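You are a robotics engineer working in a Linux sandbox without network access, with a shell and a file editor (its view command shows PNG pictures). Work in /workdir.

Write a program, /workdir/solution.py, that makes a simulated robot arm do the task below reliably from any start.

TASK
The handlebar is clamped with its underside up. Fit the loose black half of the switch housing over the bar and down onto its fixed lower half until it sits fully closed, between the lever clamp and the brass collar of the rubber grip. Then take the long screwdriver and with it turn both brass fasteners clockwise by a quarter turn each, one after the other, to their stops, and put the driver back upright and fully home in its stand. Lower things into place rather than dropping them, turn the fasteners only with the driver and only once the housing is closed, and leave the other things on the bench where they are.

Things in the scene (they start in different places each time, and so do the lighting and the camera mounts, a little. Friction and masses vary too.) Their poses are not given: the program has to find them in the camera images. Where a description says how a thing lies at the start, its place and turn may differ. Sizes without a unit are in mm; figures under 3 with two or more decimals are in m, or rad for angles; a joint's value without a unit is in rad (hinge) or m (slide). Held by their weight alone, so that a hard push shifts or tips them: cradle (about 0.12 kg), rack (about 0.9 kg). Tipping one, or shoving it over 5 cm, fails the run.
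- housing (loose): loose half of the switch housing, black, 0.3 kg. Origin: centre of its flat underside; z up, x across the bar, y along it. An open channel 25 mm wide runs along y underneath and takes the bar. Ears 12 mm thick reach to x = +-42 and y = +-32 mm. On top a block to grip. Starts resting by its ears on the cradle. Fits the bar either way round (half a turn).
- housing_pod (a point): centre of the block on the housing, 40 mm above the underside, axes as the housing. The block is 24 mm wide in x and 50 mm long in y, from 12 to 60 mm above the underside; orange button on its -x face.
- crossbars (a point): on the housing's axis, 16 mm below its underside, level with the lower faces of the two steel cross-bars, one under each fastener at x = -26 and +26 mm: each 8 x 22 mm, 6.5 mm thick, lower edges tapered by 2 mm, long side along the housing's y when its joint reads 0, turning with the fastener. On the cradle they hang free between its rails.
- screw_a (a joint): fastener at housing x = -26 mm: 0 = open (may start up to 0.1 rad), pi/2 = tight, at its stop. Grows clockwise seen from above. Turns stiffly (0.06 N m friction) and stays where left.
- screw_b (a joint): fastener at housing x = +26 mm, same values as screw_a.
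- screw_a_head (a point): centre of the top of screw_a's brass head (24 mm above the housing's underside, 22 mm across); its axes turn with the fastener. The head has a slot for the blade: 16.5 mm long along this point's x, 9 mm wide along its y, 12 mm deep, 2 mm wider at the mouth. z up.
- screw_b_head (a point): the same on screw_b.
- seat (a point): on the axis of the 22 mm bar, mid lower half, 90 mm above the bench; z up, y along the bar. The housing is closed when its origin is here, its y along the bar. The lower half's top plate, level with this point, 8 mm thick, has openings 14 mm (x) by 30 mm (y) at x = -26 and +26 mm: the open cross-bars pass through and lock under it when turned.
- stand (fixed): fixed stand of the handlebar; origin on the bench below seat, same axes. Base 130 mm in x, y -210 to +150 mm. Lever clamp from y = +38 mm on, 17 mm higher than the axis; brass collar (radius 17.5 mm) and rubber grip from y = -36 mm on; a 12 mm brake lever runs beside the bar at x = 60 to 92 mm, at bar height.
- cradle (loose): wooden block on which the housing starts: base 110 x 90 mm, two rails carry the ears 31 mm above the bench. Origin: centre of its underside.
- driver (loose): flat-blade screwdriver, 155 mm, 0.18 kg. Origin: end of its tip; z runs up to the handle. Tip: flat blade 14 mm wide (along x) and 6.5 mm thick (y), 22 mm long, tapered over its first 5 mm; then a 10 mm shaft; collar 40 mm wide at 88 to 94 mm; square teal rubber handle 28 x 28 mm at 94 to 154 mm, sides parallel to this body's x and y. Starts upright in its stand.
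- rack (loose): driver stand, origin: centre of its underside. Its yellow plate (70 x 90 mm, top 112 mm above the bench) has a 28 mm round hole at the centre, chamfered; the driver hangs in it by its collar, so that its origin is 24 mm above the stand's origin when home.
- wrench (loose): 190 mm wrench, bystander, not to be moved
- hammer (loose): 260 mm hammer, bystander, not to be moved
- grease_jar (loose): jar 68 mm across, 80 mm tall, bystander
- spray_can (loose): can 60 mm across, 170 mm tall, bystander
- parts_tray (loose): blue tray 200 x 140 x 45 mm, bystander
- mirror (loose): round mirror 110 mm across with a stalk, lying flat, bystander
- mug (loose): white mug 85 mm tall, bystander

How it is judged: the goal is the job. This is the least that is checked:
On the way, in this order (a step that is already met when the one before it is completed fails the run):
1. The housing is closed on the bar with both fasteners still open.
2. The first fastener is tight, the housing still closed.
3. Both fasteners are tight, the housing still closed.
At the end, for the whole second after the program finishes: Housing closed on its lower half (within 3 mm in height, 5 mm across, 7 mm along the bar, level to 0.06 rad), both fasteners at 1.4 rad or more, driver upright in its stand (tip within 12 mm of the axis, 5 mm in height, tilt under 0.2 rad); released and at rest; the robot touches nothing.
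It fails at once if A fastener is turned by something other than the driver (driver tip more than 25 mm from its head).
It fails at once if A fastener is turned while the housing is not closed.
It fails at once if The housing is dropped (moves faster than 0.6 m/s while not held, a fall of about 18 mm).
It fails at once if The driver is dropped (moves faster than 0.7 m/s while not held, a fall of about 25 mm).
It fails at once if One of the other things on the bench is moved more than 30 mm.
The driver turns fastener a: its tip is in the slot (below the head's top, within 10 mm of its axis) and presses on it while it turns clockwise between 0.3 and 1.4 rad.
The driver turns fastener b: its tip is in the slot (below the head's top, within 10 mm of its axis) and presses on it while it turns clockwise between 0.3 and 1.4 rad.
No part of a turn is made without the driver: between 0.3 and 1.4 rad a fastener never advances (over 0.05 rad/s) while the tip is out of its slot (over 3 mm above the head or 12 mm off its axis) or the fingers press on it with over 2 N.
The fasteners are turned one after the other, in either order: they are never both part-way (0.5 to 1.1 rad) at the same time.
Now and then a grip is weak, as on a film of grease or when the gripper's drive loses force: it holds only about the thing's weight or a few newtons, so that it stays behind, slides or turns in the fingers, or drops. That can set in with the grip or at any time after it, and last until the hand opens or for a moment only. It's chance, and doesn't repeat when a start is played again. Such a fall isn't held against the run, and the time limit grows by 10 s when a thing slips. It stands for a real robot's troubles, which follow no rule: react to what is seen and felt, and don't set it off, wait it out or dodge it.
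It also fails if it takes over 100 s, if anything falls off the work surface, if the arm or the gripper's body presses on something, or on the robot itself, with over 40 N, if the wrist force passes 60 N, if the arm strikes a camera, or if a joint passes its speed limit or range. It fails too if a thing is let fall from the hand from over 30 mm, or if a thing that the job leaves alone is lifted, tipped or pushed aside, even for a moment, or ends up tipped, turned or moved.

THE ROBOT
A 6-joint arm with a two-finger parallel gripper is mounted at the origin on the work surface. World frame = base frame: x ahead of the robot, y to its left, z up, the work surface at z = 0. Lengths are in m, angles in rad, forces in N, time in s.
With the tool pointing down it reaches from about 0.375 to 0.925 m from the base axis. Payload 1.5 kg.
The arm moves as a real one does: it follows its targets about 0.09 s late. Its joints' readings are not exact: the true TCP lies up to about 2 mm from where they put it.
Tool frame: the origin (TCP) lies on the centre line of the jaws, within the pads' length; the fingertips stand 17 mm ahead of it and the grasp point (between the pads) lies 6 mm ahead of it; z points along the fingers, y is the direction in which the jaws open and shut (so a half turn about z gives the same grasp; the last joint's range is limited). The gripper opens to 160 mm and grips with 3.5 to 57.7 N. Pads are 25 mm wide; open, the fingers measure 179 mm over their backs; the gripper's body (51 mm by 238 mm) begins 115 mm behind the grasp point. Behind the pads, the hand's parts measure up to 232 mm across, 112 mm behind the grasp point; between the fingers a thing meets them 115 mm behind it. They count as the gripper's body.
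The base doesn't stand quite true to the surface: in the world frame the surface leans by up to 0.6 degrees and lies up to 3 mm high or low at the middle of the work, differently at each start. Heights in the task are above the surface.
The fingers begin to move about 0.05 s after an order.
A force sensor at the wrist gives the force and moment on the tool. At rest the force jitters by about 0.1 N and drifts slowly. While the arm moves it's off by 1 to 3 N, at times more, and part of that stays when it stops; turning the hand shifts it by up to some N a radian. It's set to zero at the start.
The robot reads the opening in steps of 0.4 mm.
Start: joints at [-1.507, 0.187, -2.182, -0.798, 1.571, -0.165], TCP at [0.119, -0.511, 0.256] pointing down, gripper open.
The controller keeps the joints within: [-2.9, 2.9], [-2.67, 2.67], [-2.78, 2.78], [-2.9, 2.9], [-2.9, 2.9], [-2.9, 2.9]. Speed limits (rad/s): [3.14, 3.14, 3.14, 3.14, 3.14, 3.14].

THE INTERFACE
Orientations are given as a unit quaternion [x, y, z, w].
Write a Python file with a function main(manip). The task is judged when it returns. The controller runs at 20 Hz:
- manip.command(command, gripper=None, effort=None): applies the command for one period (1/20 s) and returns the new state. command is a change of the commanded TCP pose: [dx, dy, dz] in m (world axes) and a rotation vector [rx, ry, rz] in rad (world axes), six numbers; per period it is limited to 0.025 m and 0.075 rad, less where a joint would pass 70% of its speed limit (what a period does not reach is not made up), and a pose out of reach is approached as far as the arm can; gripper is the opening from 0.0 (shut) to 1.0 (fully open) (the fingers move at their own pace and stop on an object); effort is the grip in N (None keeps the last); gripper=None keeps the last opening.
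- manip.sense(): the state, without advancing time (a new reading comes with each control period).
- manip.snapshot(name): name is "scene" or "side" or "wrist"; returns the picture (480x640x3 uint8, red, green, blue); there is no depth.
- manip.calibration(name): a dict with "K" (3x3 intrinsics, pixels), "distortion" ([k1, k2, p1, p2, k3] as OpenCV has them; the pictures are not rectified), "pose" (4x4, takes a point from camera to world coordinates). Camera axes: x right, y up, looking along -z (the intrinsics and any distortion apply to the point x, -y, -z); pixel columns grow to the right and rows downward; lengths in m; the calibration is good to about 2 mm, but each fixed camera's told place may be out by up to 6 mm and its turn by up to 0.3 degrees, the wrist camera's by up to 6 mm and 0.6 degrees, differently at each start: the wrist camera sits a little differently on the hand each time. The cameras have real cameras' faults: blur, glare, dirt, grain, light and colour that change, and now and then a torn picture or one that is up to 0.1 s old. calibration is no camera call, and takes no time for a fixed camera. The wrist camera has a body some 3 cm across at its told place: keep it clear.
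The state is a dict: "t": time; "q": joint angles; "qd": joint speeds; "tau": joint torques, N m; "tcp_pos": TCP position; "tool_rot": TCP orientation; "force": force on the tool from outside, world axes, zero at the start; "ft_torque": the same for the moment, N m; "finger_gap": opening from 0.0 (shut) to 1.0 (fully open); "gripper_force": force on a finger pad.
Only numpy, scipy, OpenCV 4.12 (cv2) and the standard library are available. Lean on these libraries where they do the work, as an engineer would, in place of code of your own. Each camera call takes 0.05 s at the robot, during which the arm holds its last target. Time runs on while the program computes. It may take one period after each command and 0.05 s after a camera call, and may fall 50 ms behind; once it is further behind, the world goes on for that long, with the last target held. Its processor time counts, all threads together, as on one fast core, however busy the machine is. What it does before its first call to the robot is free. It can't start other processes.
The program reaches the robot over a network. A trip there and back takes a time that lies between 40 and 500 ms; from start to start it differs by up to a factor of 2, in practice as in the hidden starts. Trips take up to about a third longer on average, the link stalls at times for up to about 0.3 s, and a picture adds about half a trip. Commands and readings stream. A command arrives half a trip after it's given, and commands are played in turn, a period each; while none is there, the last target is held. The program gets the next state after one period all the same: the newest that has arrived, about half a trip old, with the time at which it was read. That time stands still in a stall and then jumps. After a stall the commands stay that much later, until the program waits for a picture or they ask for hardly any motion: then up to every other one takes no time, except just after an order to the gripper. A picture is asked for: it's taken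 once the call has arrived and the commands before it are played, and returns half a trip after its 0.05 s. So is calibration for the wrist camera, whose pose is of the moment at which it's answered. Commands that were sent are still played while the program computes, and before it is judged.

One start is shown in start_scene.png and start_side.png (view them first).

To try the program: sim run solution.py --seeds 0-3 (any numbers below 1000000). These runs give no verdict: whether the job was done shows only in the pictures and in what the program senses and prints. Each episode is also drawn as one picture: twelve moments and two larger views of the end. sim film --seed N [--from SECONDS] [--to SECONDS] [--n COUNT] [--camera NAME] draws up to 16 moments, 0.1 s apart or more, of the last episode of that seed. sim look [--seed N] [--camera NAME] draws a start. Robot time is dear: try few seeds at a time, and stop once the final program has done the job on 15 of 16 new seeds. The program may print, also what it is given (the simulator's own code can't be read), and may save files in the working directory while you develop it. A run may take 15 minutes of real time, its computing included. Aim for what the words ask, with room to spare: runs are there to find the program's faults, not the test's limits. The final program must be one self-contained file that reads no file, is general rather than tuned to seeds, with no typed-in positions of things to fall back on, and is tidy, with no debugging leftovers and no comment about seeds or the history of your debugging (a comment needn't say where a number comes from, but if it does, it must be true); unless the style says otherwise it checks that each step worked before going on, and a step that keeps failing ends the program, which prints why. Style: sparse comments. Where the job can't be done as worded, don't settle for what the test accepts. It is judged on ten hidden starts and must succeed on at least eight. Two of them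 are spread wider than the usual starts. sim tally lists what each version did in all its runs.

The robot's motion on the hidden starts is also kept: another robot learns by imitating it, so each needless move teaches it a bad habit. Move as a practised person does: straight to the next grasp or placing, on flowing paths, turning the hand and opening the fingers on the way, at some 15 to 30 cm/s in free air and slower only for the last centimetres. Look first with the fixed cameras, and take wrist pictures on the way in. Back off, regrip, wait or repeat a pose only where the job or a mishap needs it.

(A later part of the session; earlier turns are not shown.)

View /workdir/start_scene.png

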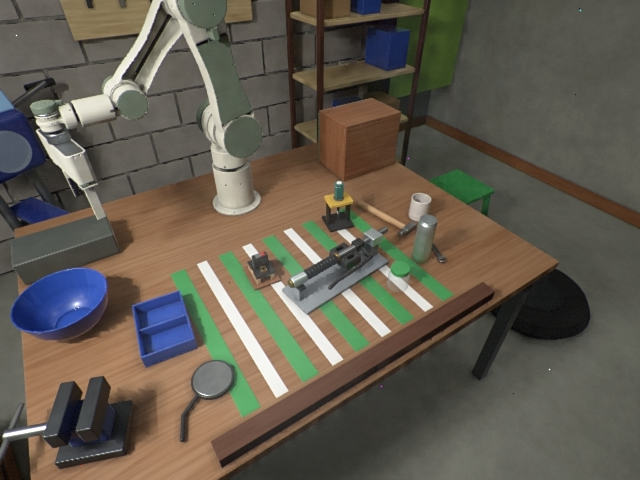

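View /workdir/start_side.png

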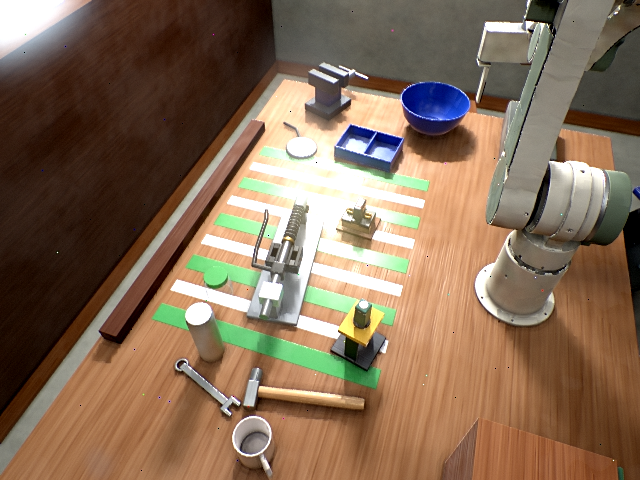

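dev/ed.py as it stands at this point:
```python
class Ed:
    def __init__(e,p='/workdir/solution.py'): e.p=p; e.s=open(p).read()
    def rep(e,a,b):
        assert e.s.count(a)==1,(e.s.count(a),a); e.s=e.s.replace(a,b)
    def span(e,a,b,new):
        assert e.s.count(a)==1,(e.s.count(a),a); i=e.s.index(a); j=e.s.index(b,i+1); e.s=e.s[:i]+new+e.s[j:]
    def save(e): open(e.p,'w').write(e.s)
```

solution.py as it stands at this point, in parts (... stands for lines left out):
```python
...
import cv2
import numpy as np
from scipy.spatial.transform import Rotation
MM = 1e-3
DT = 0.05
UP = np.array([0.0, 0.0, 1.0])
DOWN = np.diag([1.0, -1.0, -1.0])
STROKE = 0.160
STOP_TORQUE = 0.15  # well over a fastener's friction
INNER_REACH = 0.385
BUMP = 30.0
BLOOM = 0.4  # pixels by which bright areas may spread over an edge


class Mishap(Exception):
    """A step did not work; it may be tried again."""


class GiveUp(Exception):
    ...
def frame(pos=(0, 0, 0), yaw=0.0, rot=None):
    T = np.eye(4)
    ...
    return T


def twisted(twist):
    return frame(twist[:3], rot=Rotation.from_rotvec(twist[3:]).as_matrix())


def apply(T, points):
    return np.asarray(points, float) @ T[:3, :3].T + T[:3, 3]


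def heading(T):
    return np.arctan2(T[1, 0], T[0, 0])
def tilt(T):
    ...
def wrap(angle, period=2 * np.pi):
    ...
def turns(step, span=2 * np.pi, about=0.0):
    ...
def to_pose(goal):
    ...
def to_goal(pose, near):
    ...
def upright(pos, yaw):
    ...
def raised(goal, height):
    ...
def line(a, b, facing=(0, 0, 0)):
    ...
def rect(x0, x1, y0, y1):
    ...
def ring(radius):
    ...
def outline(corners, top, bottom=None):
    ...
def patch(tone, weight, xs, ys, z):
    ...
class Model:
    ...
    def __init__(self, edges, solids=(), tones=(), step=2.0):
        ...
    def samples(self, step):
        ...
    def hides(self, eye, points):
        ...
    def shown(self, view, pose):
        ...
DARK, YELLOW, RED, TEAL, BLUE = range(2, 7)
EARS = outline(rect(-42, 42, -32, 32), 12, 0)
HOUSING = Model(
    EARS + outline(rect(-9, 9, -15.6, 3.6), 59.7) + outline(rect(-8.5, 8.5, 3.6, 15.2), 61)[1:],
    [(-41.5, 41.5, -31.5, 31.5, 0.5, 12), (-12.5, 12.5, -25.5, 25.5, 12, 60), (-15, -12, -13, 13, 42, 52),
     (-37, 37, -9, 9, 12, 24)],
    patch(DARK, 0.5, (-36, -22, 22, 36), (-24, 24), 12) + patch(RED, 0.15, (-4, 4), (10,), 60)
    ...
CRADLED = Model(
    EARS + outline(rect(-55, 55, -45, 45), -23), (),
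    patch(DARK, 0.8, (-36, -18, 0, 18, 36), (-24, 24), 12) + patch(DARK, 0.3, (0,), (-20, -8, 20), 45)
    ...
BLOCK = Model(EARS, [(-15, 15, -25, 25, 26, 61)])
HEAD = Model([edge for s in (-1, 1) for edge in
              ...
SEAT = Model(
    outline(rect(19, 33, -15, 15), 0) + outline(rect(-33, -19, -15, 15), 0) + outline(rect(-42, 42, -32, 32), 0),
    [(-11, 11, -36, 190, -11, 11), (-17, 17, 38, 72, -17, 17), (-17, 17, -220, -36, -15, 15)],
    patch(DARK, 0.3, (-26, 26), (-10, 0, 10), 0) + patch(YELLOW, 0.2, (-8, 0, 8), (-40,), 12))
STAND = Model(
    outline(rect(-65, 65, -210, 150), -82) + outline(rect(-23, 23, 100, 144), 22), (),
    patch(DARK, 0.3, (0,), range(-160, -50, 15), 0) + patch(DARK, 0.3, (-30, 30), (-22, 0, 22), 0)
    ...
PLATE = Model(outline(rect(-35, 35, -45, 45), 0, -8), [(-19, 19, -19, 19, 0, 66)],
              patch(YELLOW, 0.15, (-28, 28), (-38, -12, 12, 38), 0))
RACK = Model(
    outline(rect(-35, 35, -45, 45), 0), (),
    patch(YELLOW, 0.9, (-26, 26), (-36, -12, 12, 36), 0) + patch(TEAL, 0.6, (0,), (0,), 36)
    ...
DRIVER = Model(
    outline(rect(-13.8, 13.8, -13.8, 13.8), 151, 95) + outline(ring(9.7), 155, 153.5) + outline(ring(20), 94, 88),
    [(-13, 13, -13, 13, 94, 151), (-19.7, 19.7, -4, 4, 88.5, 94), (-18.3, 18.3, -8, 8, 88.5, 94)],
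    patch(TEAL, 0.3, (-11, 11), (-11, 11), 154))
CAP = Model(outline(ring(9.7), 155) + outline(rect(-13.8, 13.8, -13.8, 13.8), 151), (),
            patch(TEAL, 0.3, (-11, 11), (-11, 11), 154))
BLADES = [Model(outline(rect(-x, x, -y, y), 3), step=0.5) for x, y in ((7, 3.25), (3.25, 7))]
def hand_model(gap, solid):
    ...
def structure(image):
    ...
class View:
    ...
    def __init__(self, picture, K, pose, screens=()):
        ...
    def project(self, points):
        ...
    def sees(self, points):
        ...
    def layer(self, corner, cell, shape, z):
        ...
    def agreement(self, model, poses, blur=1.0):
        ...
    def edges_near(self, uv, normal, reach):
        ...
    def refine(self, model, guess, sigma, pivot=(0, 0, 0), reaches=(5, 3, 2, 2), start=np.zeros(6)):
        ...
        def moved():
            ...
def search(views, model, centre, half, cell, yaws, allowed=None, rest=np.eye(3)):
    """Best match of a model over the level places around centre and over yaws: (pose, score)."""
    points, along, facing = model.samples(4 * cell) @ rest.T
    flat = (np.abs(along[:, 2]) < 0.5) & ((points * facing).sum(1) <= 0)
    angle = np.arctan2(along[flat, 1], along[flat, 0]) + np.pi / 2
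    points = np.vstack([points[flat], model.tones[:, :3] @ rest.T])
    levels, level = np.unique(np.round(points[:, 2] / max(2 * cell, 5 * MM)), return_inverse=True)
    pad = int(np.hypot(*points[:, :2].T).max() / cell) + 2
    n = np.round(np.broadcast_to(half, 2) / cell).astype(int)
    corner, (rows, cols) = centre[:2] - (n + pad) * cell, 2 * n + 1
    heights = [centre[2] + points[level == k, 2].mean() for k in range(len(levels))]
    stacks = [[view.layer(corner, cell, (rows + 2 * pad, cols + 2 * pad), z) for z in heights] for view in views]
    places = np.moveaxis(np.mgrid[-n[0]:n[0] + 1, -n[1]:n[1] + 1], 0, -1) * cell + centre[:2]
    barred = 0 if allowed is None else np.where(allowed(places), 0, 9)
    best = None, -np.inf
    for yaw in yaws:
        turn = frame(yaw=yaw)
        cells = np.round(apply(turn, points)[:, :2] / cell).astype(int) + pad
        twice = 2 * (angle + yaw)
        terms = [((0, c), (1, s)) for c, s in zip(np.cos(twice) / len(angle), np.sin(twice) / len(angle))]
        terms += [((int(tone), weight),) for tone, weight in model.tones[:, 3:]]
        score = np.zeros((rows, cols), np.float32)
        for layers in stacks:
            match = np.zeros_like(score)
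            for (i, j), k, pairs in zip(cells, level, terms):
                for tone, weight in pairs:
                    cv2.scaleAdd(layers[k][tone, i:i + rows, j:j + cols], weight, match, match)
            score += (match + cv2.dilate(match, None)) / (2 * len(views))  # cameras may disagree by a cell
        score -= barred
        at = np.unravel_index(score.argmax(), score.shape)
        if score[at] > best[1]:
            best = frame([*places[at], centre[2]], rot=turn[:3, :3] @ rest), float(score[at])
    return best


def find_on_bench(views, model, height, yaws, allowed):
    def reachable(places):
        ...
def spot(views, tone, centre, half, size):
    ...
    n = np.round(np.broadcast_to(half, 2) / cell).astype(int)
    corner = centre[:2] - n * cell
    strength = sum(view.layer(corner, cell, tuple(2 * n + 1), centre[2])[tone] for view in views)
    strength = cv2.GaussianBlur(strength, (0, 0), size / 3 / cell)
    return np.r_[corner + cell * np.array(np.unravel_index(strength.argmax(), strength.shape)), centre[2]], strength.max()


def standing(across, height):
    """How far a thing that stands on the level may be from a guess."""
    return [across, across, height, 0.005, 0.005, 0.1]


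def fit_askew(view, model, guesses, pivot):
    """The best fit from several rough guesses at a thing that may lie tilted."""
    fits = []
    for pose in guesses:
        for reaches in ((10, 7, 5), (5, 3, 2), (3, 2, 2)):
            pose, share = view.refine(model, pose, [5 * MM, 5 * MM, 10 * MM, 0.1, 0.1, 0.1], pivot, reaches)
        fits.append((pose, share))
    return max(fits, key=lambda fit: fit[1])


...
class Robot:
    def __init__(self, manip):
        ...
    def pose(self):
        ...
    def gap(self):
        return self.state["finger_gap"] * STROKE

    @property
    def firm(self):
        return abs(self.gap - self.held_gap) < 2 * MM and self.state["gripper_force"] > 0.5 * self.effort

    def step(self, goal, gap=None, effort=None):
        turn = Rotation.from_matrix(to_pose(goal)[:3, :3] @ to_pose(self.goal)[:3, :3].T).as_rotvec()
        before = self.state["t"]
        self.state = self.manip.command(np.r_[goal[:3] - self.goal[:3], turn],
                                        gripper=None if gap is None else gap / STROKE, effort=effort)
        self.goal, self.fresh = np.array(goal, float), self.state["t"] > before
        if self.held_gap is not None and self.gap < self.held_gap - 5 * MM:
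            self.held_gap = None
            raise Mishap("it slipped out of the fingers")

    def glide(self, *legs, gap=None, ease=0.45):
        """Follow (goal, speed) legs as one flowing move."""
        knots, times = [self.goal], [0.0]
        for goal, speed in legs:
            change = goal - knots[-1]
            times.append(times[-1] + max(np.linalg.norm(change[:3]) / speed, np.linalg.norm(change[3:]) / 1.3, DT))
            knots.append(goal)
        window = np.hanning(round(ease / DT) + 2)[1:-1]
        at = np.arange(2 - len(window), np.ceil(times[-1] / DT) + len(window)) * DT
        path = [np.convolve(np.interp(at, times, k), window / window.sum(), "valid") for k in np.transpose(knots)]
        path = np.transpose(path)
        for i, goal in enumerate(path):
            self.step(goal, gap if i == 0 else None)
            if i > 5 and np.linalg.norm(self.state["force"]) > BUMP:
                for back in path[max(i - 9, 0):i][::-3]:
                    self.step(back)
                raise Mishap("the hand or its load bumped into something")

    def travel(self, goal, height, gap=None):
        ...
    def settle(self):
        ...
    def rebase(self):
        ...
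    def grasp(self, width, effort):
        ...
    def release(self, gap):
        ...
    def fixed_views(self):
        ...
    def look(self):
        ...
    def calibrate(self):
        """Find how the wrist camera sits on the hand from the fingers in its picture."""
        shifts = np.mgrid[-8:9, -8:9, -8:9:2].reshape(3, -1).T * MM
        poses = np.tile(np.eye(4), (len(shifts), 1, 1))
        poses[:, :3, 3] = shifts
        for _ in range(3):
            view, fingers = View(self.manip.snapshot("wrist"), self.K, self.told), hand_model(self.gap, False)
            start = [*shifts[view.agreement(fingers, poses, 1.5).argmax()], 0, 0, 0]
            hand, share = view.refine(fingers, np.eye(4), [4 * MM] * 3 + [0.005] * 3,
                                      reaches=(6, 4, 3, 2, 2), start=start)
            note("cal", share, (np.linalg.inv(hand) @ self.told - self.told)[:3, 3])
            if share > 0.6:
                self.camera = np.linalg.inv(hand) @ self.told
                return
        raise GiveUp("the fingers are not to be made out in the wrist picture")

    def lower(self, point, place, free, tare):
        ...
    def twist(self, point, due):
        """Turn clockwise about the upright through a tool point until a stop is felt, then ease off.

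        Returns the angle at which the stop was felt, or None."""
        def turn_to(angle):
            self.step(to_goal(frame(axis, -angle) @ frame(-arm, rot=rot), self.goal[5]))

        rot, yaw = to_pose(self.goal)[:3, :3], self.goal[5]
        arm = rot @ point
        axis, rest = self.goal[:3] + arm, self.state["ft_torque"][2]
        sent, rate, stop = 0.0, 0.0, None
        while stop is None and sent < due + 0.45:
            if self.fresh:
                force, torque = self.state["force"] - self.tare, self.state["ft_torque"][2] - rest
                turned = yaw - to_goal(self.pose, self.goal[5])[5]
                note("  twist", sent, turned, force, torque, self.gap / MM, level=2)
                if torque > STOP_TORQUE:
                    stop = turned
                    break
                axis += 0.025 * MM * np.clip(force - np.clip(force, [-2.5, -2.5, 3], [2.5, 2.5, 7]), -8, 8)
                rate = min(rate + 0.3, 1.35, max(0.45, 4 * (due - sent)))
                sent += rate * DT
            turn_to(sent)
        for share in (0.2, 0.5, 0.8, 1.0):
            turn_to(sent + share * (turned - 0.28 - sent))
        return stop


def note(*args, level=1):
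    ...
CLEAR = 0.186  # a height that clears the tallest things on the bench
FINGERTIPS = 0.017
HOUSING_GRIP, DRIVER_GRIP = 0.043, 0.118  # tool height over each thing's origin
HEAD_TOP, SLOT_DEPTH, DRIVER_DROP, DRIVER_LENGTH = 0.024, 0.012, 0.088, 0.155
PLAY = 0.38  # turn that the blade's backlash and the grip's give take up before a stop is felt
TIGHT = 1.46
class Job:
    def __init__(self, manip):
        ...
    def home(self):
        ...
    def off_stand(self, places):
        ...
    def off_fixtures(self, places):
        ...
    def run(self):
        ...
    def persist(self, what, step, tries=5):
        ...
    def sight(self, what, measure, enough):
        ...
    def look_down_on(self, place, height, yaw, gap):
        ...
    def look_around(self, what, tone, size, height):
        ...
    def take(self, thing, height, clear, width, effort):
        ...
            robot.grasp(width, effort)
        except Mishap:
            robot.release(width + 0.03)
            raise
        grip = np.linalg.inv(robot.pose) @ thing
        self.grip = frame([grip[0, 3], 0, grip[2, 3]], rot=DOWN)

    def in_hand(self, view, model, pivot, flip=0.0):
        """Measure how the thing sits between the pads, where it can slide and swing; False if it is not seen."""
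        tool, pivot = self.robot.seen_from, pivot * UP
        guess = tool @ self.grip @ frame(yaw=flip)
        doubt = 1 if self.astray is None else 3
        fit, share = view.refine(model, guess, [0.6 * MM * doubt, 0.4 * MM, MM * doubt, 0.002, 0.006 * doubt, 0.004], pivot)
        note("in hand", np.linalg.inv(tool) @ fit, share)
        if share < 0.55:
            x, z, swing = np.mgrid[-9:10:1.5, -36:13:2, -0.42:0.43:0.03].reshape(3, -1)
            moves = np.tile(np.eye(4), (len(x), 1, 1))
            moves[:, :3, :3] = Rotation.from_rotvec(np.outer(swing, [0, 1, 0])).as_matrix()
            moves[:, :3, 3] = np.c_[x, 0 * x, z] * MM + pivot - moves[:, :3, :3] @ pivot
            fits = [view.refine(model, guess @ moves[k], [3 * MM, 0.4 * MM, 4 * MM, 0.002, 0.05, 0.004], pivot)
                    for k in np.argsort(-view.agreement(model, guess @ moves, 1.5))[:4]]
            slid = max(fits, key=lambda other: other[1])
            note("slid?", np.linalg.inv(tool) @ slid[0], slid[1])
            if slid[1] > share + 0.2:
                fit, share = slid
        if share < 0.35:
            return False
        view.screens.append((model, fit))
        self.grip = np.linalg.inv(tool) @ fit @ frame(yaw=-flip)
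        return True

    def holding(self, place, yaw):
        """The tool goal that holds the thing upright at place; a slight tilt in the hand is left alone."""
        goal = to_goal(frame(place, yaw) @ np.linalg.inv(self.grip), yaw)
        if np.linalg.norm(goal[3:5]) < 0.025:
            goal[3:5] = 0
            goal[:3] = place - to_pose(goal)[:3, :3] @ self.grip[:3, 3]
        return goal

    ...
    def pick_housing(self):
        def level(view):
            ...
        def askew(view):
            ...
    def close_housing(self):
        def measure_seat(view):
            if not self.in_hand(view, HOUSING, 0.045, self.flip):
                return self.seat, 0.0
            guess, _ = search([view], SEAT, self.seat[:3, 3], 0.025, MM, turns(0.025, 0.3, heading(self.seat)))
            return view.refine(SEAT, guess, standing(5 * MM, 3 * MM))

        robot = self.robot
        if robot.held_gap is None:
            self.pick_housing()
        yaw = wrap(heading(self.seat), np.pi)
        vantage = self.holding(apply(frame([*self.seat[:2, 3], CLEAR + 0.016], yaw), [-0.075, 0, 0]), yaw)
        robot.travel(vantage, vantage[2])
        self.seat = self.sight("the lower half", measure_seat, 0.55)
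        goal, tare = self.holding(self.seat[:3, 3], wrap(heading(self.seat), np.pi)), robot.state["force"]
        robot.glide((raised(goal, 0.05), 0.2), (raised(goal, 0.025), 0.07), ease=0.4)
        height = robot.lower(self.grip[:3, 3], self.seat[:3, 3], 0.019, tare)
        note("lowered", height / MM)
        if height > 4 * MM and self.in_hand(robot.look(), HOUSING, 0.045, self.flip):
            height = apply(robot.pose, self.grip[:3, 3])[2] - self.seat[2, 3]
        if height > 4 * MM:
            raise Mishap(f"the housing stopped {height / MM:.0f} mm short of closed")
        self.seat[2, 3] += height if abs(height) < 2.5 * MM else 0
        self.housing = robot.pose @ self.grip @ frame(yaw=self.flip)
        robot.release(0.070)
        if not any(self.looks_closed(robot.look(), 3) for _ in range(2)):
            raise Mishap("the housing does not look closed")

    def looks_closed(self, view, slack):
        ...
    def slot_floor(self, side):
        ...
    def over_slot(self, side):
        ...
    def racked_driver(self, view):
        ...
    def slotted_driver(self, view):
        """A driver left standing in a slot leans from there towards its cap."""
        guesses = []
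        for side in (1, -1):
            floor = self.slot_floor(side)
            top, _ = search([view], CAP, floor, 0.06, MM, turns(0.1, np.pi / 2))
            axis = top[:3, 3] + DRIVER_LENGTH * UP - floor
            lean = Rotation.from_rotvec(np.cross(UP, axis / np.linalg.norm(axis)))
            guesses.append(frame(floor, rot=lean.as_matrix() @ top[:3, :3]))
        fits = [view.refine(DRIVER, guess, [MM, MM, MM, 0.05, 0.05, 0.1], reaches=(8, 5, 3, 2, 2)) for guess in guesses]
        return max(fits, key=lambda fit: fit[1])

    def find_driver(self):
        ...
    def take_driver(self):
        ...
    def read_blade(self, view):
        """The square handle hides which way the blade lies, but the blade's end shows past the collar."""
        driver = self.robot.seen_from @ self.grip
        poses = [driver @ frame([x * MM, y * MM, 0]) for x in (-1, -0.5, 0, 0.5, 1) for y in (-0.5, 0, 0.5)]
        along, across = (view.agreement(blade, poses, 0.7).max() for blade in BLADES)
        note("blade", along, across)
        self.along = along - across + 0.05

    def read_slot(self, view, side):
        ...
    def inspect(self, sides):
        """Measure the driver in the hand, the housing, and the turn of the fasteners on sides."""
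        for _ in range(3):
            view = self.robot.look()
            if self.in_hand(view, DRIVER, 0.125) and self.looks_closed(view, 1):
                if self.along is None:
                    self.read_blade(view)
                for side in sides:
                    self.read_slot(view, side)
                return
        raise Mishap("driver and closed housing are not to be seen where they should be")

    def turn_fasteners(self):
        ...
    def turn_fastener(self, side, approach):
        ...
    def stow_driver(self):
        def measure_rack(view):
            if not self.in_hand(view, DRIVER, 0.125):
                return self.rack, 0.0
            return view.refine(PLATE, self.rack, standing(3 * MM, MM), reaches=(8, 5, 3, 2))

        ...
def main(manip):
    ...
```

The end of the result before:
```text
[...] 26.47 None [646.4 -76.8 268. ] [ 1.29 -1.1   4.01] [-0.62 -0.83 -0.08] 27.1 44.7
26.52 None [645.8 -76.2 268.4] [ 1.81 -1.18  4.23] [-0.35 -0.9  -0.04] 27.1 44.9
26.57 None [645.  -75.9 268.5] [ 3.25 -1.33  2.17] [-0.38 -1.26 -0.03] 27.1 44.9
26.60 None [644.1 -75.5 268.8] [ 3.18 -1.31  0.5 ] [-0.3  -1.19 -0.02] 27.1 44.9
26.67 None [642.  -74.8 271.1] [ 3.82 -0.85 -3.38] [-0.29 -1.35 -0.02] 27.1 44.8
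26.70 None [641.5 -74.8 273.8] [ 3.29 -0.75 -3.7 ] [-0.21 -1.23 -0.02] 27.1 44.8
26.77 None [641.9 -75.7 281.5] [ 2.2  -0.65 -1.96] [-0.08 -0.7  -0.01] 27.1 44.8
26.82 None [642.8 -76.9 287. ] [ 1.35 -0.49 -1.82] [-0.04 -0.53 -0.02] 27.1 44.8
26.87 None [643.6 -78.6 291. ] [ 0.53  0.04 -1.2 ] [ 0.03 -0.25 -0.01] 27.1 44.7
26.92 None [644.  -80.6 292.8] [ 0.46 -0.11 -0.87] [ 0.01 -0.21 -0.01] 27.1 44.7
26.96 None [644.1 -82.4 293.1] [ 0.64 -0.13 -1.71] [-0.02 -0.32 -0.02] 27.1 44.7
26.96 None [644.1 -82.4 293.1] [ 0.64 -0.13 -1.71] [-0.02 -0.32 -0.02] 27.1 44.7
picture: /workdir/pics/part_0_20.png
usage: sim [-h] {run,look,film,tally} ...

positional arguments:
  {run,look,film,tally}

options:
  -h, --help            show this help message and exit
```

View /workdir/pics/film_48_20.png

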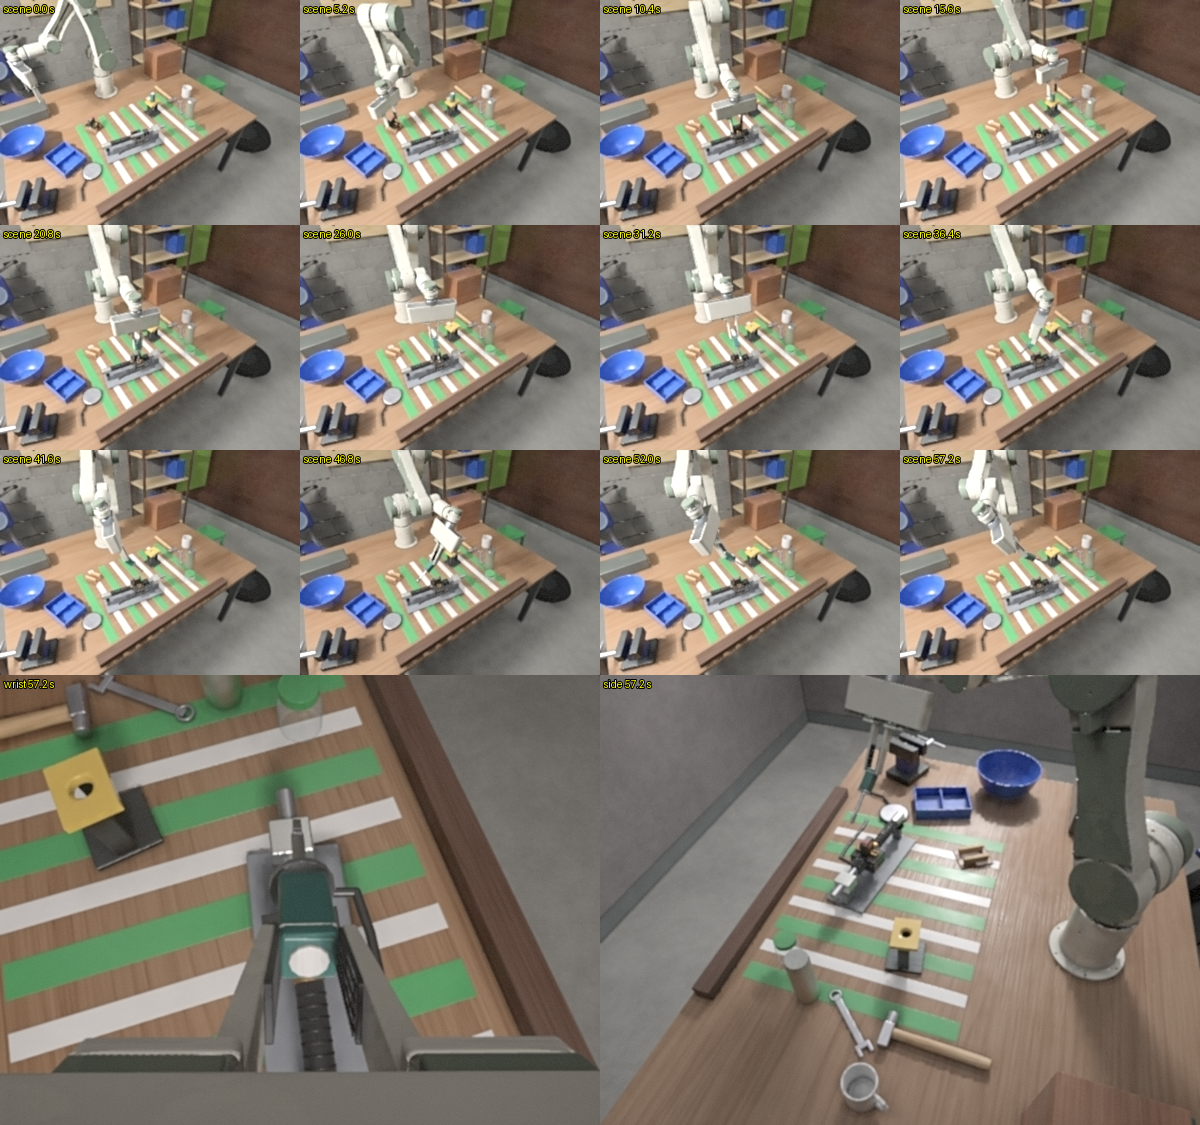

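```bash
cd /workdir/dev && cat replay.py rec.py; cat > t10.py <<'E'
import pickle,numpy as np,glob
for s in [0,1,3,4,5,6,7,8,10,11,12,13,14,15,16,17,18,19]:
    d=pickle.load(open(f'/workdir/data/r{s}.pkl','rb'))
    T=np.array([x[3]['t'] for x in d['log']]);F=np.array([x[3]['force'] for x in d['log']]);M=np.array([x[3]['ft_torque'] for x in d['log']]);G=np.array([x[3]['gripper_force'] for x in d['log']])
    P=np.array([x[3]['tcp_pos'] for x in d['log']])
    nt=np.array([n[0] for n in d['notes'] if n[3]==2])
    dt=T[:,None]-nt[None]
    free=~((dt>-0.05)&(dt<0.7)).any(1)
    f=np.linalg.norm(F,axis=1)*free;m=np.linalg.norm(M,axis=1)*free; fs=np.linalg.norm(F[:,:2],axis=1)*free
    i=np.argsort(-f)[:1];j=np.argsort(-m)[:1]
    v=np.r_[0,np.linalg.norm(np.diff(P,axis=0),axis=1)/0.05]; fast=v>0.08
    print(s,'F %.1f@%.1f'%(f[i][0],T[i][0]),'M %.2f@%.1f'%(m[j][0],T[j][0]),'| moving F %.1f@%.1f side %.1f M %.2f@%.1f'%((f*fast).max(),T[(f*fast).argmax()],(fs*fast).max(),(m*fast).max(),T[(m*fast).argmax()]))
E
python3 t10.py
```

```text
import sys; sys.path[:0]=['/workdir','/workdir/dev']; sys.dont_write_bytecode=True
from common import save,pickle,np,cv2
from solution import *
from meas import draw,KW,X0
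from run import fmt
def pose(s): return frame(s['tcp_pos'],rot=Rotation.from_quat(s['tool_rot']).as_matrix())
class Run:
    def __init__(r,seed):
        r.d=pickle.load(open(f'/workdir/data/r{seed}.pkl','rb')); r.pics=r.d['pics']; r.notes=[n for n in r.d['notes'] if n[3]==1]
        class M:
            def calibration(s,n): return r.d['cal'][n][0]
            def sense(s): return r.d['cal']['wrist'][1]
            def snapshot(s,n): return [p[1] for p in r.pics if p[0]==n][0]
        r.robot=Robot(M()); r.robot.calibrate()
    def view(r,i):
        s=r.pics[i][2]; T=pose(s); v=View(r.pics[i][1],KW,T@r.robot.camera,[(hand_model(s['finger_gap']*.16,True),T)]); v.raw=r.pics[i][1]; v.tool=T; return v
    def find(r,name): return [(n[2]-1,n[4][1:]) for n in r.notes if n[4][0]==name]
def overlay(v,*mp,f=4,half=100,centre=None):
    uv=np.vstack([v.project(apply(p,m.points[m.shown(v,p)])) for m,p in mp]); c=np.clip((uv.mean(0) if centre is None else np.array(centre)).astype(int),half,[640-half,480-half])
    return draw(v.raw,uv,f=f)[(c[1]-half)*f:(c[1]+half)*f,(c[0]-half)*f:(c[0]+half)*f]
def grid(ims,n,name='z1'):
    ims=ims+[ims[0]*0]*(-len(ims)%n); save(name,np.vstack([np.hstack(ims[i:i+n]) for i in range(0,len(ims),n)]))
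import pickle, numpy as np, time, traceback, sys
class Rec:
    def __init__(s,m): s.m=m; s.log=[]; s.pics=[]; s.cal={}; s.notes=[]; s.p=np.zeros(3)
    def command(s,c,gripper=None,effort=None):
        st=s.m.command(c,gripper=gripper,effort=effort); s.p=s.p+np.asarray(c[:3]); s.log.append((np.array(c),gripper,effort,st,s.p)); return st
    def sense(s): return s.m.sense()
    def snapshot(s,n):
        im=s.m.snapshot(n); s.pics.append((n,im,s.m.sense(),len(s.log))); return im
    def calibration(s,n):
        c=s.m.calibration(n); s.cal.setdefault(n,(c,s.m.sense())); return c
    def dump(s,name=None):
        key=int(abs(s.cal['scene'][0]['pose'][0,3]*1e6))
        pickle.dump(dict(log=s.log,pics=s.pics,cal=s.cal,notes=s.notes),open('/workdir/data/%s.pkl'%(name or 'run_%d'%key),'wb')); print('KEY',key)
0 F 5.7@7.7 M 0.36@9.7 | moving F 5.6@7.7 side 2.7 M 0.36@9.7
1 F 5.1@7.2 M 0.62@7.2 | moving F 4.0@7.7 side 2.8 M 0.27@15.7
3 F 5.9@7.6 M 0.49@7.5 | moving F 5.9@7.6 side 3.7 M 0.49@7.5
4 F 6.8@37.6 M 0.30@1.5 | moving F 6.8@37.6 side 3.9 M 0.30@1.5
5 F 6.0@2.1 M 0.53@2.1 | moving F 6.0@2.1 side 6.0 M 0.53@2.1
6 F 6.0@15.0 M 0.51@15.0 | moving F 6.0@15.0 side 6.0 M 0.51@15.0
7 F 5.2@6.2 M 0.35@1.6 | moving F 4.5@6.3 side 2.7 M 0.24@8.1
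8 F 7.0@17.9 M 0.66@17.9 | moving F 6.1@17.9 side 5.8 M 0.59@17.9
10 F 6.8@6.2 M 0.49@13.3 | moving F 6.4@13.3 side 6.3 M 0.49@13.3
11 F 6.0@15.3 M 0.55@15.3 | moving F 6.0@15.3 side 6.0 M 0.55@15.3
12 F 6.5@3.0 M 0.63@2.9 | moving F 6.3@2.9 side 6.2 M 0.63@2.9
13 F 10.3@7.1 M 1.18@7.1 | moving F 7.4@7.0 side 6.7 M 0.99@7.0
14 F 6.4@6.2 M 0.25@7.3 | moving F 5.5@6.3 side 2.6 M 0.25@7.3
15 F 8.0@7.0 M 0.86@7.0 | moving F 5.6@5.8 side 3.9 M 0.49@7.0
16 F 6.1@5.4 M 0.56@8.2 | moving F 6.1@8.2 side 5.1 M 0.56@8.2
17 F 8.8@6.3 M 0.52@8.7 | moving F 6.4@6.3 side 3.5 M 0.52@8.7
18 F 9.3@13.6 M 1.10@13.6 | moving F 6.7@6.2 side 4.4 M 0.78@13.6
19 F 6.3@25.2 M 0.60@25.2 | moving F 6.3@25.2 side 6.2 M 0.60@25.2
```

```bash
cd /workdir/dev && cat > t11.py <<'E'
import pickle,numpy as np
for s in [0,1,3,4,5,12,13,18,19]:
    d=pickle.load(open(f'/workdir/data/r{s}.pkl','rb'))
    C=np.array([x[0] for x in d['log']]);T=np.array([x[3]['t'] for x in d['log']])
    p=np.linalg.norm(C[:,:3],axis=1);r=np.linalg.norm(C[:,3:],axis=1)
    print(s,'max step %.1f mm'%(p.max()*1e3),[(round(t,1),round(x,3)) for t,x in zip(T[r>0.075],r[r>0.075])])
    tw=[n for n in d['notes'] if n[4][0]=='  twist' and n[4][1]==0]
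    print('   start-of-twist mismatch',[round(n[4][2],3) for n in tw])
E
python3 t11.py
```

```text
0 max step 14.0 mm [(np.float64(26.1), np.float64(0.081)), (np.float64(26.2), np.float64(0.121)), (np.float64(26.2), np.float64(0.121)), (np.float64(26.3), np.float64(0.081)), (np.float64(33.4), np.float64(0.09)), (np.float64(33.5), np.float64(0.09))]
   start-of-twist mismatch [np.float64(0.0), np.float64(0.103)]
1 max step 14.0 mm [(np.float64(27.0), np.float64(0.102)), (np.float64(27.1), np.float64(0.102)), (np.float64(34.6), np.float64(0.099)), (np.float64(34.7), np.float64(0.099))]
   start-of-twist mismatch [np.float64(0.001), np.float64(0.055)]
3 max step 14.0 mm [(np.float64(25.8), np.float64(0.075)), (np.float64(25.8), np.float64(0.113)), (np.float64(25.9), np.float64(0.113)), (np.float64(25.9), np.float64(0.075)), (np.float64(32.6), np.float64(0.091)), (np.float64(32.7), np.float64(0.091))]
   start-of-twist mismatch [np.float64(0.001), np.float64(0.077)]
4 max step 14.0 mm [(np.float64(24.0), np.float64(0.112)), (np.float64(24.1), np.float64(0.112)), (np.float64(30.7), np.float64(0.089)), (np.float64(30.7), np.float64(0.089))]
   start-of-twist mismatch [np.float64(0.001), np.float64(0.074)]
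5 max step 14.0 mm [(np.float64(25.1), np.float64(0.076)), (np.float64(25.2), np.float64(0.114)), (np.float64(25.2), np.float64(0.114)), (np.float64(25.3), np.float64(0.076)), (np.float64(31.9), np.float64(0.091)), (np.float64(31.9), np.float64(0.091))]
   start-of-twist mismatch [np.float64(0.001), np.float64(0.081)]
12 max step 14.0 mm [(np.float64(26.1), np.float64(0.075)), (np.float64(26.2), np.float64(0.113)), (np.float64(26.2), np.float64(0.113)), (np.float64(26.3), np.float64(0.075)), (np.float64(32.3), np.float64(0.09)), (np.float64(32.4), np.float64(0.09))]
   start-of-twist mismatch [np.float64(-0.001), np.float64(0.077)]
13 max step 14.0 mm [(np.float64(25.5), np.float64(0.082)), (np.float64(25.6), np.float64(0.124)), (np.float64(25.6), np.float64(0.124)), (np.float64(25.7), np.float64(0.082)), (np.float64(32.0), np.float64(0.078)), (np.float64(32.1), np.float64(0.078))]
   start-of-twist mismatch [np.float64(0.001), np.float64(0.113)]
18 max step 14.0 mm [(np.float64(28.9), np.float64(0.107)), (np.float64(29.0), np.float64(0.107)), (np.float64(35.2), np.float64(0.097)), (np.float64(35.3), np.float64(0.097))]
   start-of-twist mismatch [np.float64(-0.0), np.float64(0.064)]
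19 max step 14.0 mm [(np.float64(31.0), np.float64(0.111)), (np.float64(31.0), np.float64(0.111)), (np.float64(37.6), np.float64(0.091)), (np.float64(37.7), np.float64(0.091))]
   start-of-twist mismatch [np.float64(-0.001), np.float64(0.07)]
```

```bash
cd /workdir/dev && cp ../solution.py sol_v48.py && cat > e1.py <<'E'
from ed import Ed
e=Ed()
e.rep("BUMP = 30.0\n","BUMP_FORCE, BUMP_MOMENT = 16.0, 1.9\n")
e.rep("""    def step(self, goal, gap=None, effort=None):
        turn =""","""    @property
    def bumped(self):
        return np.linalg.norm(self.state["force"]) > BUMP_FORCE or np.linalg.norm(self.state["ft_torque"]) > BUMP_MOMENT

    def step(self, goal, gap=None, effort=None):
        \"\"\"Spend one period moving towards goal, within the controller's limits.\"\"\"
        change = goal - self.goal
        goal = self.goal + change / max(1, np.linalg.norm(change[:3]) / 0.024, np.linalg.norm(change[3:]) / 0.073)
        turn =""")
e.rep("self.goal, self.fresh = np.array(goal, float), self.state","self.goal, self.fresh = goal, self.state")
e.rep("""            if i > 5 and np.linalg.norm(self.state["force"]) > BUMP:
                for back in path[max(i - 9, 0):i][::-3]:
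                    self.step(back)
""","""            if i > 8 and self.bumped:
                for back in path[max(i - 14, 0):i - 2][::-2]:
                    self.step(back)
                self.settle()
""")
e.rep("""        for share in (0.2, 0.5, 0.8, 1.0):
            turn_to(sent + share * (turned - 0.28 - sent))
""","""        for angle in np.arange(sent, turned - 0.28, -0.07)[1:]:
            turn_to(angle)
""")
e.span("    def in_hand(self","    def holding(self",'''    def in_hand(self, view, model, flip=0.0):
        """Measure how the thing sits between the pads, where it can slide and swing; False if it is not seen."""
        def refine(guess, sigma):
            return view.refine(model, guess, sigma, apply(np.linalg.inv(guess), tool[:3, 3]))

        tool, doubt = self.robot.seen_from, 1 if self.astray is None else 3
        fit, share = refine(tool @ self.grip @ frame(yaw=flip),
                            [0.6 * MM * doubt, 0.4 * MM, MM * doubt, 0.002, 0.006 * doubt, 0.004])
        note("in hand", np.linalg.inv(tool) @ fit, share)
        if share < 0.55:
            top, guesses = model.edges[:, :2, 2].max(), []
            for swing in np.arange(-0.72, 0.73, 0.04):
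                pads = tool @ frame(rot=DOWN) @ twisted([0, 0, 0, 0, swing, 0]) @ frame(yaw=flip)
                poses = pads @ shifts(np.arange(-14, 15, 2), [0], np.arange(-14, 50, 2) - top / MM)
                match = view.agreement(model, poses, 1.5)
                guesses.append((poses[match.argmax()], match.max()))
            guesses.sort(key=lambda guess: -guess[1])
            slid = best(refine(pose, [3 * MM, 0.4 * MM, 4 * MM, 0.002, 0.05, 0.004]) for pose, _ in guesses[:5])
            note("slid?", np.linalg.inv(tool) @ slid[0], slid[1])
            if slid[1] > share + 0.15:
                fit, share = slid
        if share < 0.42:
            return False
        view.screens.append((model, fit))
        self.grip = np.linalg.inv(tool) @ fit @ frame(yaw=-flip)
        return True

''')
e.s=e.s.replace("HOUSING, 0.045, self.flip","HOUSING, self.flip").replace("DRIVER, 0.125)","DRIVER)")
e.rep("def apply(T, points):",'''def shifts(xs, ys, zs):
    """The pure shifts on a grid given in mm."""
    places = np.reshape(np.meshgrid(xs, ys, zs, indexing="ij"), (3, -1)).T
    poses = np.tile(np.eye(4), (len(places), 1, 1))
    poses[:, :3, 3] = places * MM
    return poses


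def apply(T, points):''')
e.rep("def standing(across, height):",'''def best(fits):
    return max(fits, key=lambda fit: fit[1])


def standing(across, height):''')
e.rep("""        fits.append((pose, share))
    return max(fits, key=lambda fit: fit[1])""","""        fits.append((pose, share))
    return best(fits)""")
e.rep("""        fits = [view.refine(DRIVER, guess, [MM, MM, MM, 0.05, 0.05, 0.1], reaches=(8, 5, 3, 2, 2)) for guess in guesses]
        return max(fits, key=lambda fit: fit[1])""","""        return best(view.refine(DRIVER, pose, [MM, MM, MM, 0.05, 0.05, 0.1], reaches=(8, 5, 3, 2, 2)) for pose in guesses)""")
e.rep("""    best = None, -np.inf
    for yaw in yaws:""","""    hits = []
    for yaw in yaws:""")
e.rep("""        if score[at] > best[1]:
            best = frame([*places[at], centre[2]], rot=turn[:3, :3] @ rest), float(score[at])
    return best
""","""        hits.append((frame([*places[at], centre[2]], rot=turn[:3, :3] @ rest), float(score[at])))
    return best(hits)
""")
e.rep("""        shifts = np.mgrid[-8:9, -8:9, -8:9:2].reshape(3, -1).T * MM
        poses = np.tile(np.eye(4), (len(shifts), 1, 1))
        poses[:, :3, 3] = shifts
""","""        poses = shifts(range(-8, 9), range(-8, 9), range(-8, 9, 2))
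""")
e.rep("start = [*shifts[view.agreement(fingers, poses, 1.5).argmax()], 0, 0, 0]","start = [*poses[view.agreement(fingers, poses, 1.5).argmax(), :3, 3], 0, 0, 0]")
e.rep("""        driver = self.robot.seen_from @ self.grip
        poses = [driver @ frame([x * MM, y * MM, 0]) for x in (-1, -0.5, 0, 0.5, 1) for y in (-0.5, 0, 0.5)]
""","""        poses = self.robot.seen_from @ self.grip @ shifts((-1, -0.5, 0, 0.5, 1), (-0.5, 0, 0.5), [0])
""")
e.save()
E
python3 e1.py && cat > t12.py <<'E'
from replay import *
import solution as S,time
np.set_printoptions(precision=2,suppress=True,linewidth=150)
S.note=lambda *a,**k: print('   ',*map(fmt,a))
r=Run(20); ims=[]
j=Job.__new__(Job); j.robot=r.robot; j.astray=None
for i,_ in r.find('in hand')[2:6]:
    v=r.view(i); j.robot.seen_from=v.tool; j.grip=frame([0.0016,0,0.116],rot=DOWN); t=time.process_time()
    print(j.in_hand(v,DRIVER),time.process_time()-t); v.screens=v.screens[:1]
    ims.append(overlay(v,(DRIVER,v.tool@j.grip),f=3,half=110))
grid(ims,2)
E
python3 t12.py
```

View /workdir/pics/z1.png

```text
    cal 1.000 [ 0. -0.  0.]
    in hand [  1.7  -0.  116.1] [ 0.    -0.     3.142] 0.143
    slid? [ 67.4   0.2 149.9] [ 0.    -0.495  3.142] 0.570
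True 0.31922800900000015
    in hand [  1.5   0.  115.8] [ 0.    -0.     3.142] 0.143
    slid? [ 53.6   0.4 160.1] [ 0.    -0.406  3.141] 0.654
True 0.3315005339999999
    in hand [  1.7  -0.  116.2] [0.    0.    3.142] 0.131
    slid? [ 56.6   0.2 157.3] [ 0.    -0.42   3.141] 0.542
True 0.3177776470000002
    in hand [  1.7  -0.  116.1] [0.    0.    3.142] 0.155
    slid? [ 57.9   0.2 157.8] [ 0.    -0.434 -3.142] 0.561
True 0.3627984149999999
```

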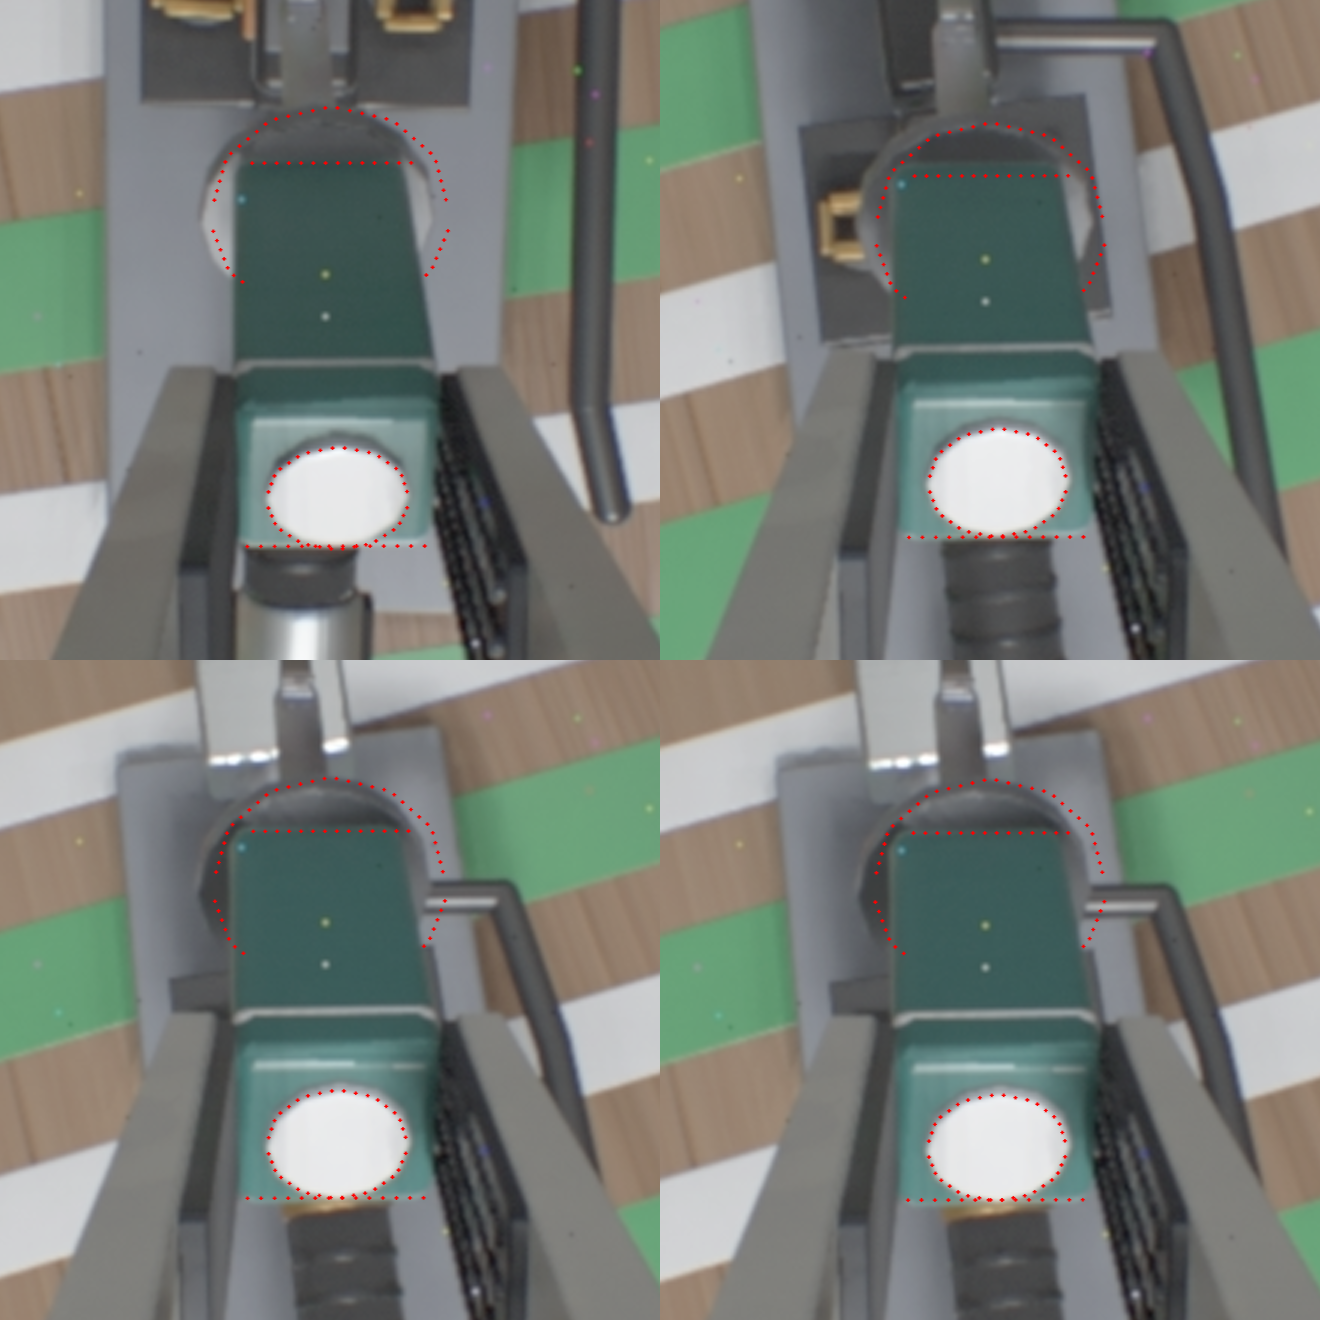

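```bash
cd /workdir/dev && cat > t13.py <<'E'
import pickle,numpy as np,sys
from scipy.spatial.transform import Rotation
for s in map(int,sys.argv[1:]):
    d=pickle.load(open(f'/workdir/data/r{s}.pkl','rb'))
    print(s,' | '.join('%.1f,%.1f,%.3f (%.2f)'%(n[4][1][0,3]*1e3,n[4][1][2,3]*1e3,Rotation.from_matrix(n[4][1][:3,:3]).as_euler('zyx')[1],n[4][2]) for n in d['notes'] if n[4][0]=='in hand'), [round(n[4][1],1) for n in d['notes'] if n[4][0]=='lowered'])
E
python3 t13.py 0 1 3 4 5 6 7 8 10 11 12 13 14 15 16 17 18 19 | sed 's/np.float64//g'; sim tally
```

```text
0 -1.1,44.2,0.000 (0.74) | -0.6,120.5,0.002 (0.62) | -0.8,120.7,0.003 (0.66) | -1.1,120.9,0.004 (0.66) [(-0.6), (-0.7), (-0.9), (-2.8)]
1 -1.4,44.6,0.003 (0.81) | -0.7,118.2,0.001 (0.54) | 0.2,122.7,-0.022 (0.71) | -0.1,123.1,-0.021 (0.84) [(-1.1), (-4.5), (-4.1), (-5.0)]
3 -0.2,45.0,-0.003 (0.84) | 0.0,117.5,-0.001 (0.56) | 3.0,121.3,-0.037 (0.83) | 2.2,121.9,-0.034 (0.63) [(-1.4), (-4.2), (-4.7), (-4.0)]
4 -0.3,44.0,0.001 (0.86) | -0.7,119.7,0.003 (0.76) | -1.0,120.2,0.004 (0.77) | -1.4,120.3,0.007 (0.76) [(0.1), (-0.7), (-1.0), (-2.4)]
5 -0.6,44.9,0.002 (0.72) | -0.2,118.5,0.002 (0.71) | -0.5,118.6,0.003 (0.78) | -0.7,118.4,0.005 (0.83) [(0.1), (-1.2), (-1.3), (-0.7)]
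6 -0.8,43.1,0.007 (0.80) | -0.5,119.6,0.003 (0.71) | -1.1,119.9,0.007 (0.85) | -1.4,119.9,0.008 (0.73) [(-0.5), (-0.3), (-0.3), (-1.5)]
7 0.3,43.4,-0.008 (0.89) | 0.9,117.4,-0.003 (0.83) | 1.1,117.3,-0.005 (0.77) | 1.0,117.1,-0.003 (0.84) [(0.1), (1.1), (1.0), (0.8)]
8 -0.7,43.3,-0.003 (0.84) | -0.4,118.1,0.001 (0.73) | -0.5,118.2,0.001 (0.79) | -0.8,118.3,0.004 (0.85) [(0.4), (1.5), (1.8), (-0.4)]
10 -0.5,43.8,0.002 (0.98) | -0.1,118.1,0.001 (0.81) | -0.2,118.1,0.002 (0.74) | -0.3,118.1,0.003 (0.83) [(0.5), (1.3), (1.8), (0.0)]
11 0.6,43.5,-0.003 (0.91) | -0.2,118.6,-0.000 (0.65) | -0.4,118.7,-0.000 (0.64) | -0.2,118.7,-0.001 (0.60) [(-0.8), (1.9), (1.6), (-0.5)]
12 0.4,43.3,-0.005 (0.68) | -0.0,116.5,-0.003 (0.63) | 0.1,116.3,-0.004 (0.63) | 0.6,116.1,-0.006 (0.83) [(0.8), (1.9), (1.8), (1.8)]
13 -0.6,44.3,0.002 (0.96) | -0.1,118.0,0.002 (0.73) | -0.3,118.1,0.003 (0.74) | -0.6,118.0,0.005 (0.87) [(-0.3), (0.2), (0.5), (0.1)]
14 0.1,43.0,-0.004 (0.81) | 0.5,117.3,-0.002 (0.72) | 0.7,117.4,-0.004 (0.67) | 0.7,117.1,-0.003 (0.86) [(1.8), (1.9), (1.7), (0.5)]
15 -0.5,44.6,0.001 (0.90) | -0.1,117.9,-0.001 (0.68) | -0.1,118.0,-0.002 (0.63) | -0.1,118.0,-0.001 (0.78) [(-0.8), (0.1), (0.1), (0.2)]
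16 0.5,43.0,-0.003 (0.86) | 0.2,117.1,-0.001 (0.63) | 0.4,116.6,-0.003 (0.65) | 0.4,116.7,-0.001 (0.86) [(0.9), (0.4), (1.2), (0.7)]
17 0.5,43.7,-0.004 (0.82) | 0.1,118.4,0.003 (0.83) | 0.1,118.4,0.003 (0.79) | -0.1,118.4,0.004 (0.80) [(-0.5), (0.9), (0.7), (0.0)]
18 0.9,43.9,-0.016 (0.98) | 1.4,116.6,-0.002 (0.59) | 1.7,116.6,-0.004 (0.59) | 1.8,116.5,-0.004 (0.88) [(2.3), (2.0), (1.6), (0.6)]
19 -0.1,43.3,-0.003 (0.89) | 2.3,117.9,-0.012 (0.81) | 2.9,118.1,-0.018 (0.79) | 2.3,118.3,-0.014 (0.76) [(0.8), (-0.4), (-0.8), (-0.5)]
version 1, dev/probe.py: 1 runs, on seeds 0; peak wrist force 0 N, highest fall 0 mm, largest shift of a thing to be left alone 0 mm
version 2, dev/grab.py: 24 runs, on seeds 0-23; peak wrist force 0 N, highest fall 0 mm, largest shift of a thing to be left alone 0 mm
version 3, dev/explore.py: 1 runs, on seeds 9; peak wrist force 4 N, highest fall 0 mm, largest shift of a thing to be left alone 0 mm
version 4, dev/exp2.py: 1 runs, on seeds 2; peak wrist force 7 N, highest fall 0 mm, largest shift of a thing to be left alone 0 mm
version 5, dev/run.py: 17 runs, on seeds 0-8,10-17; peak wrist force 62 N, highest fall 0 mm, largest shift of a thing to be left alone 0 mm
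version 6, dev/inj.py: 4 runs, on seeds 11,18-20; peak wrist force 52 N, highest fall 8 mm, largest shift of a thing to be left alone 4 mm
The program as it stands hasn't run.
```

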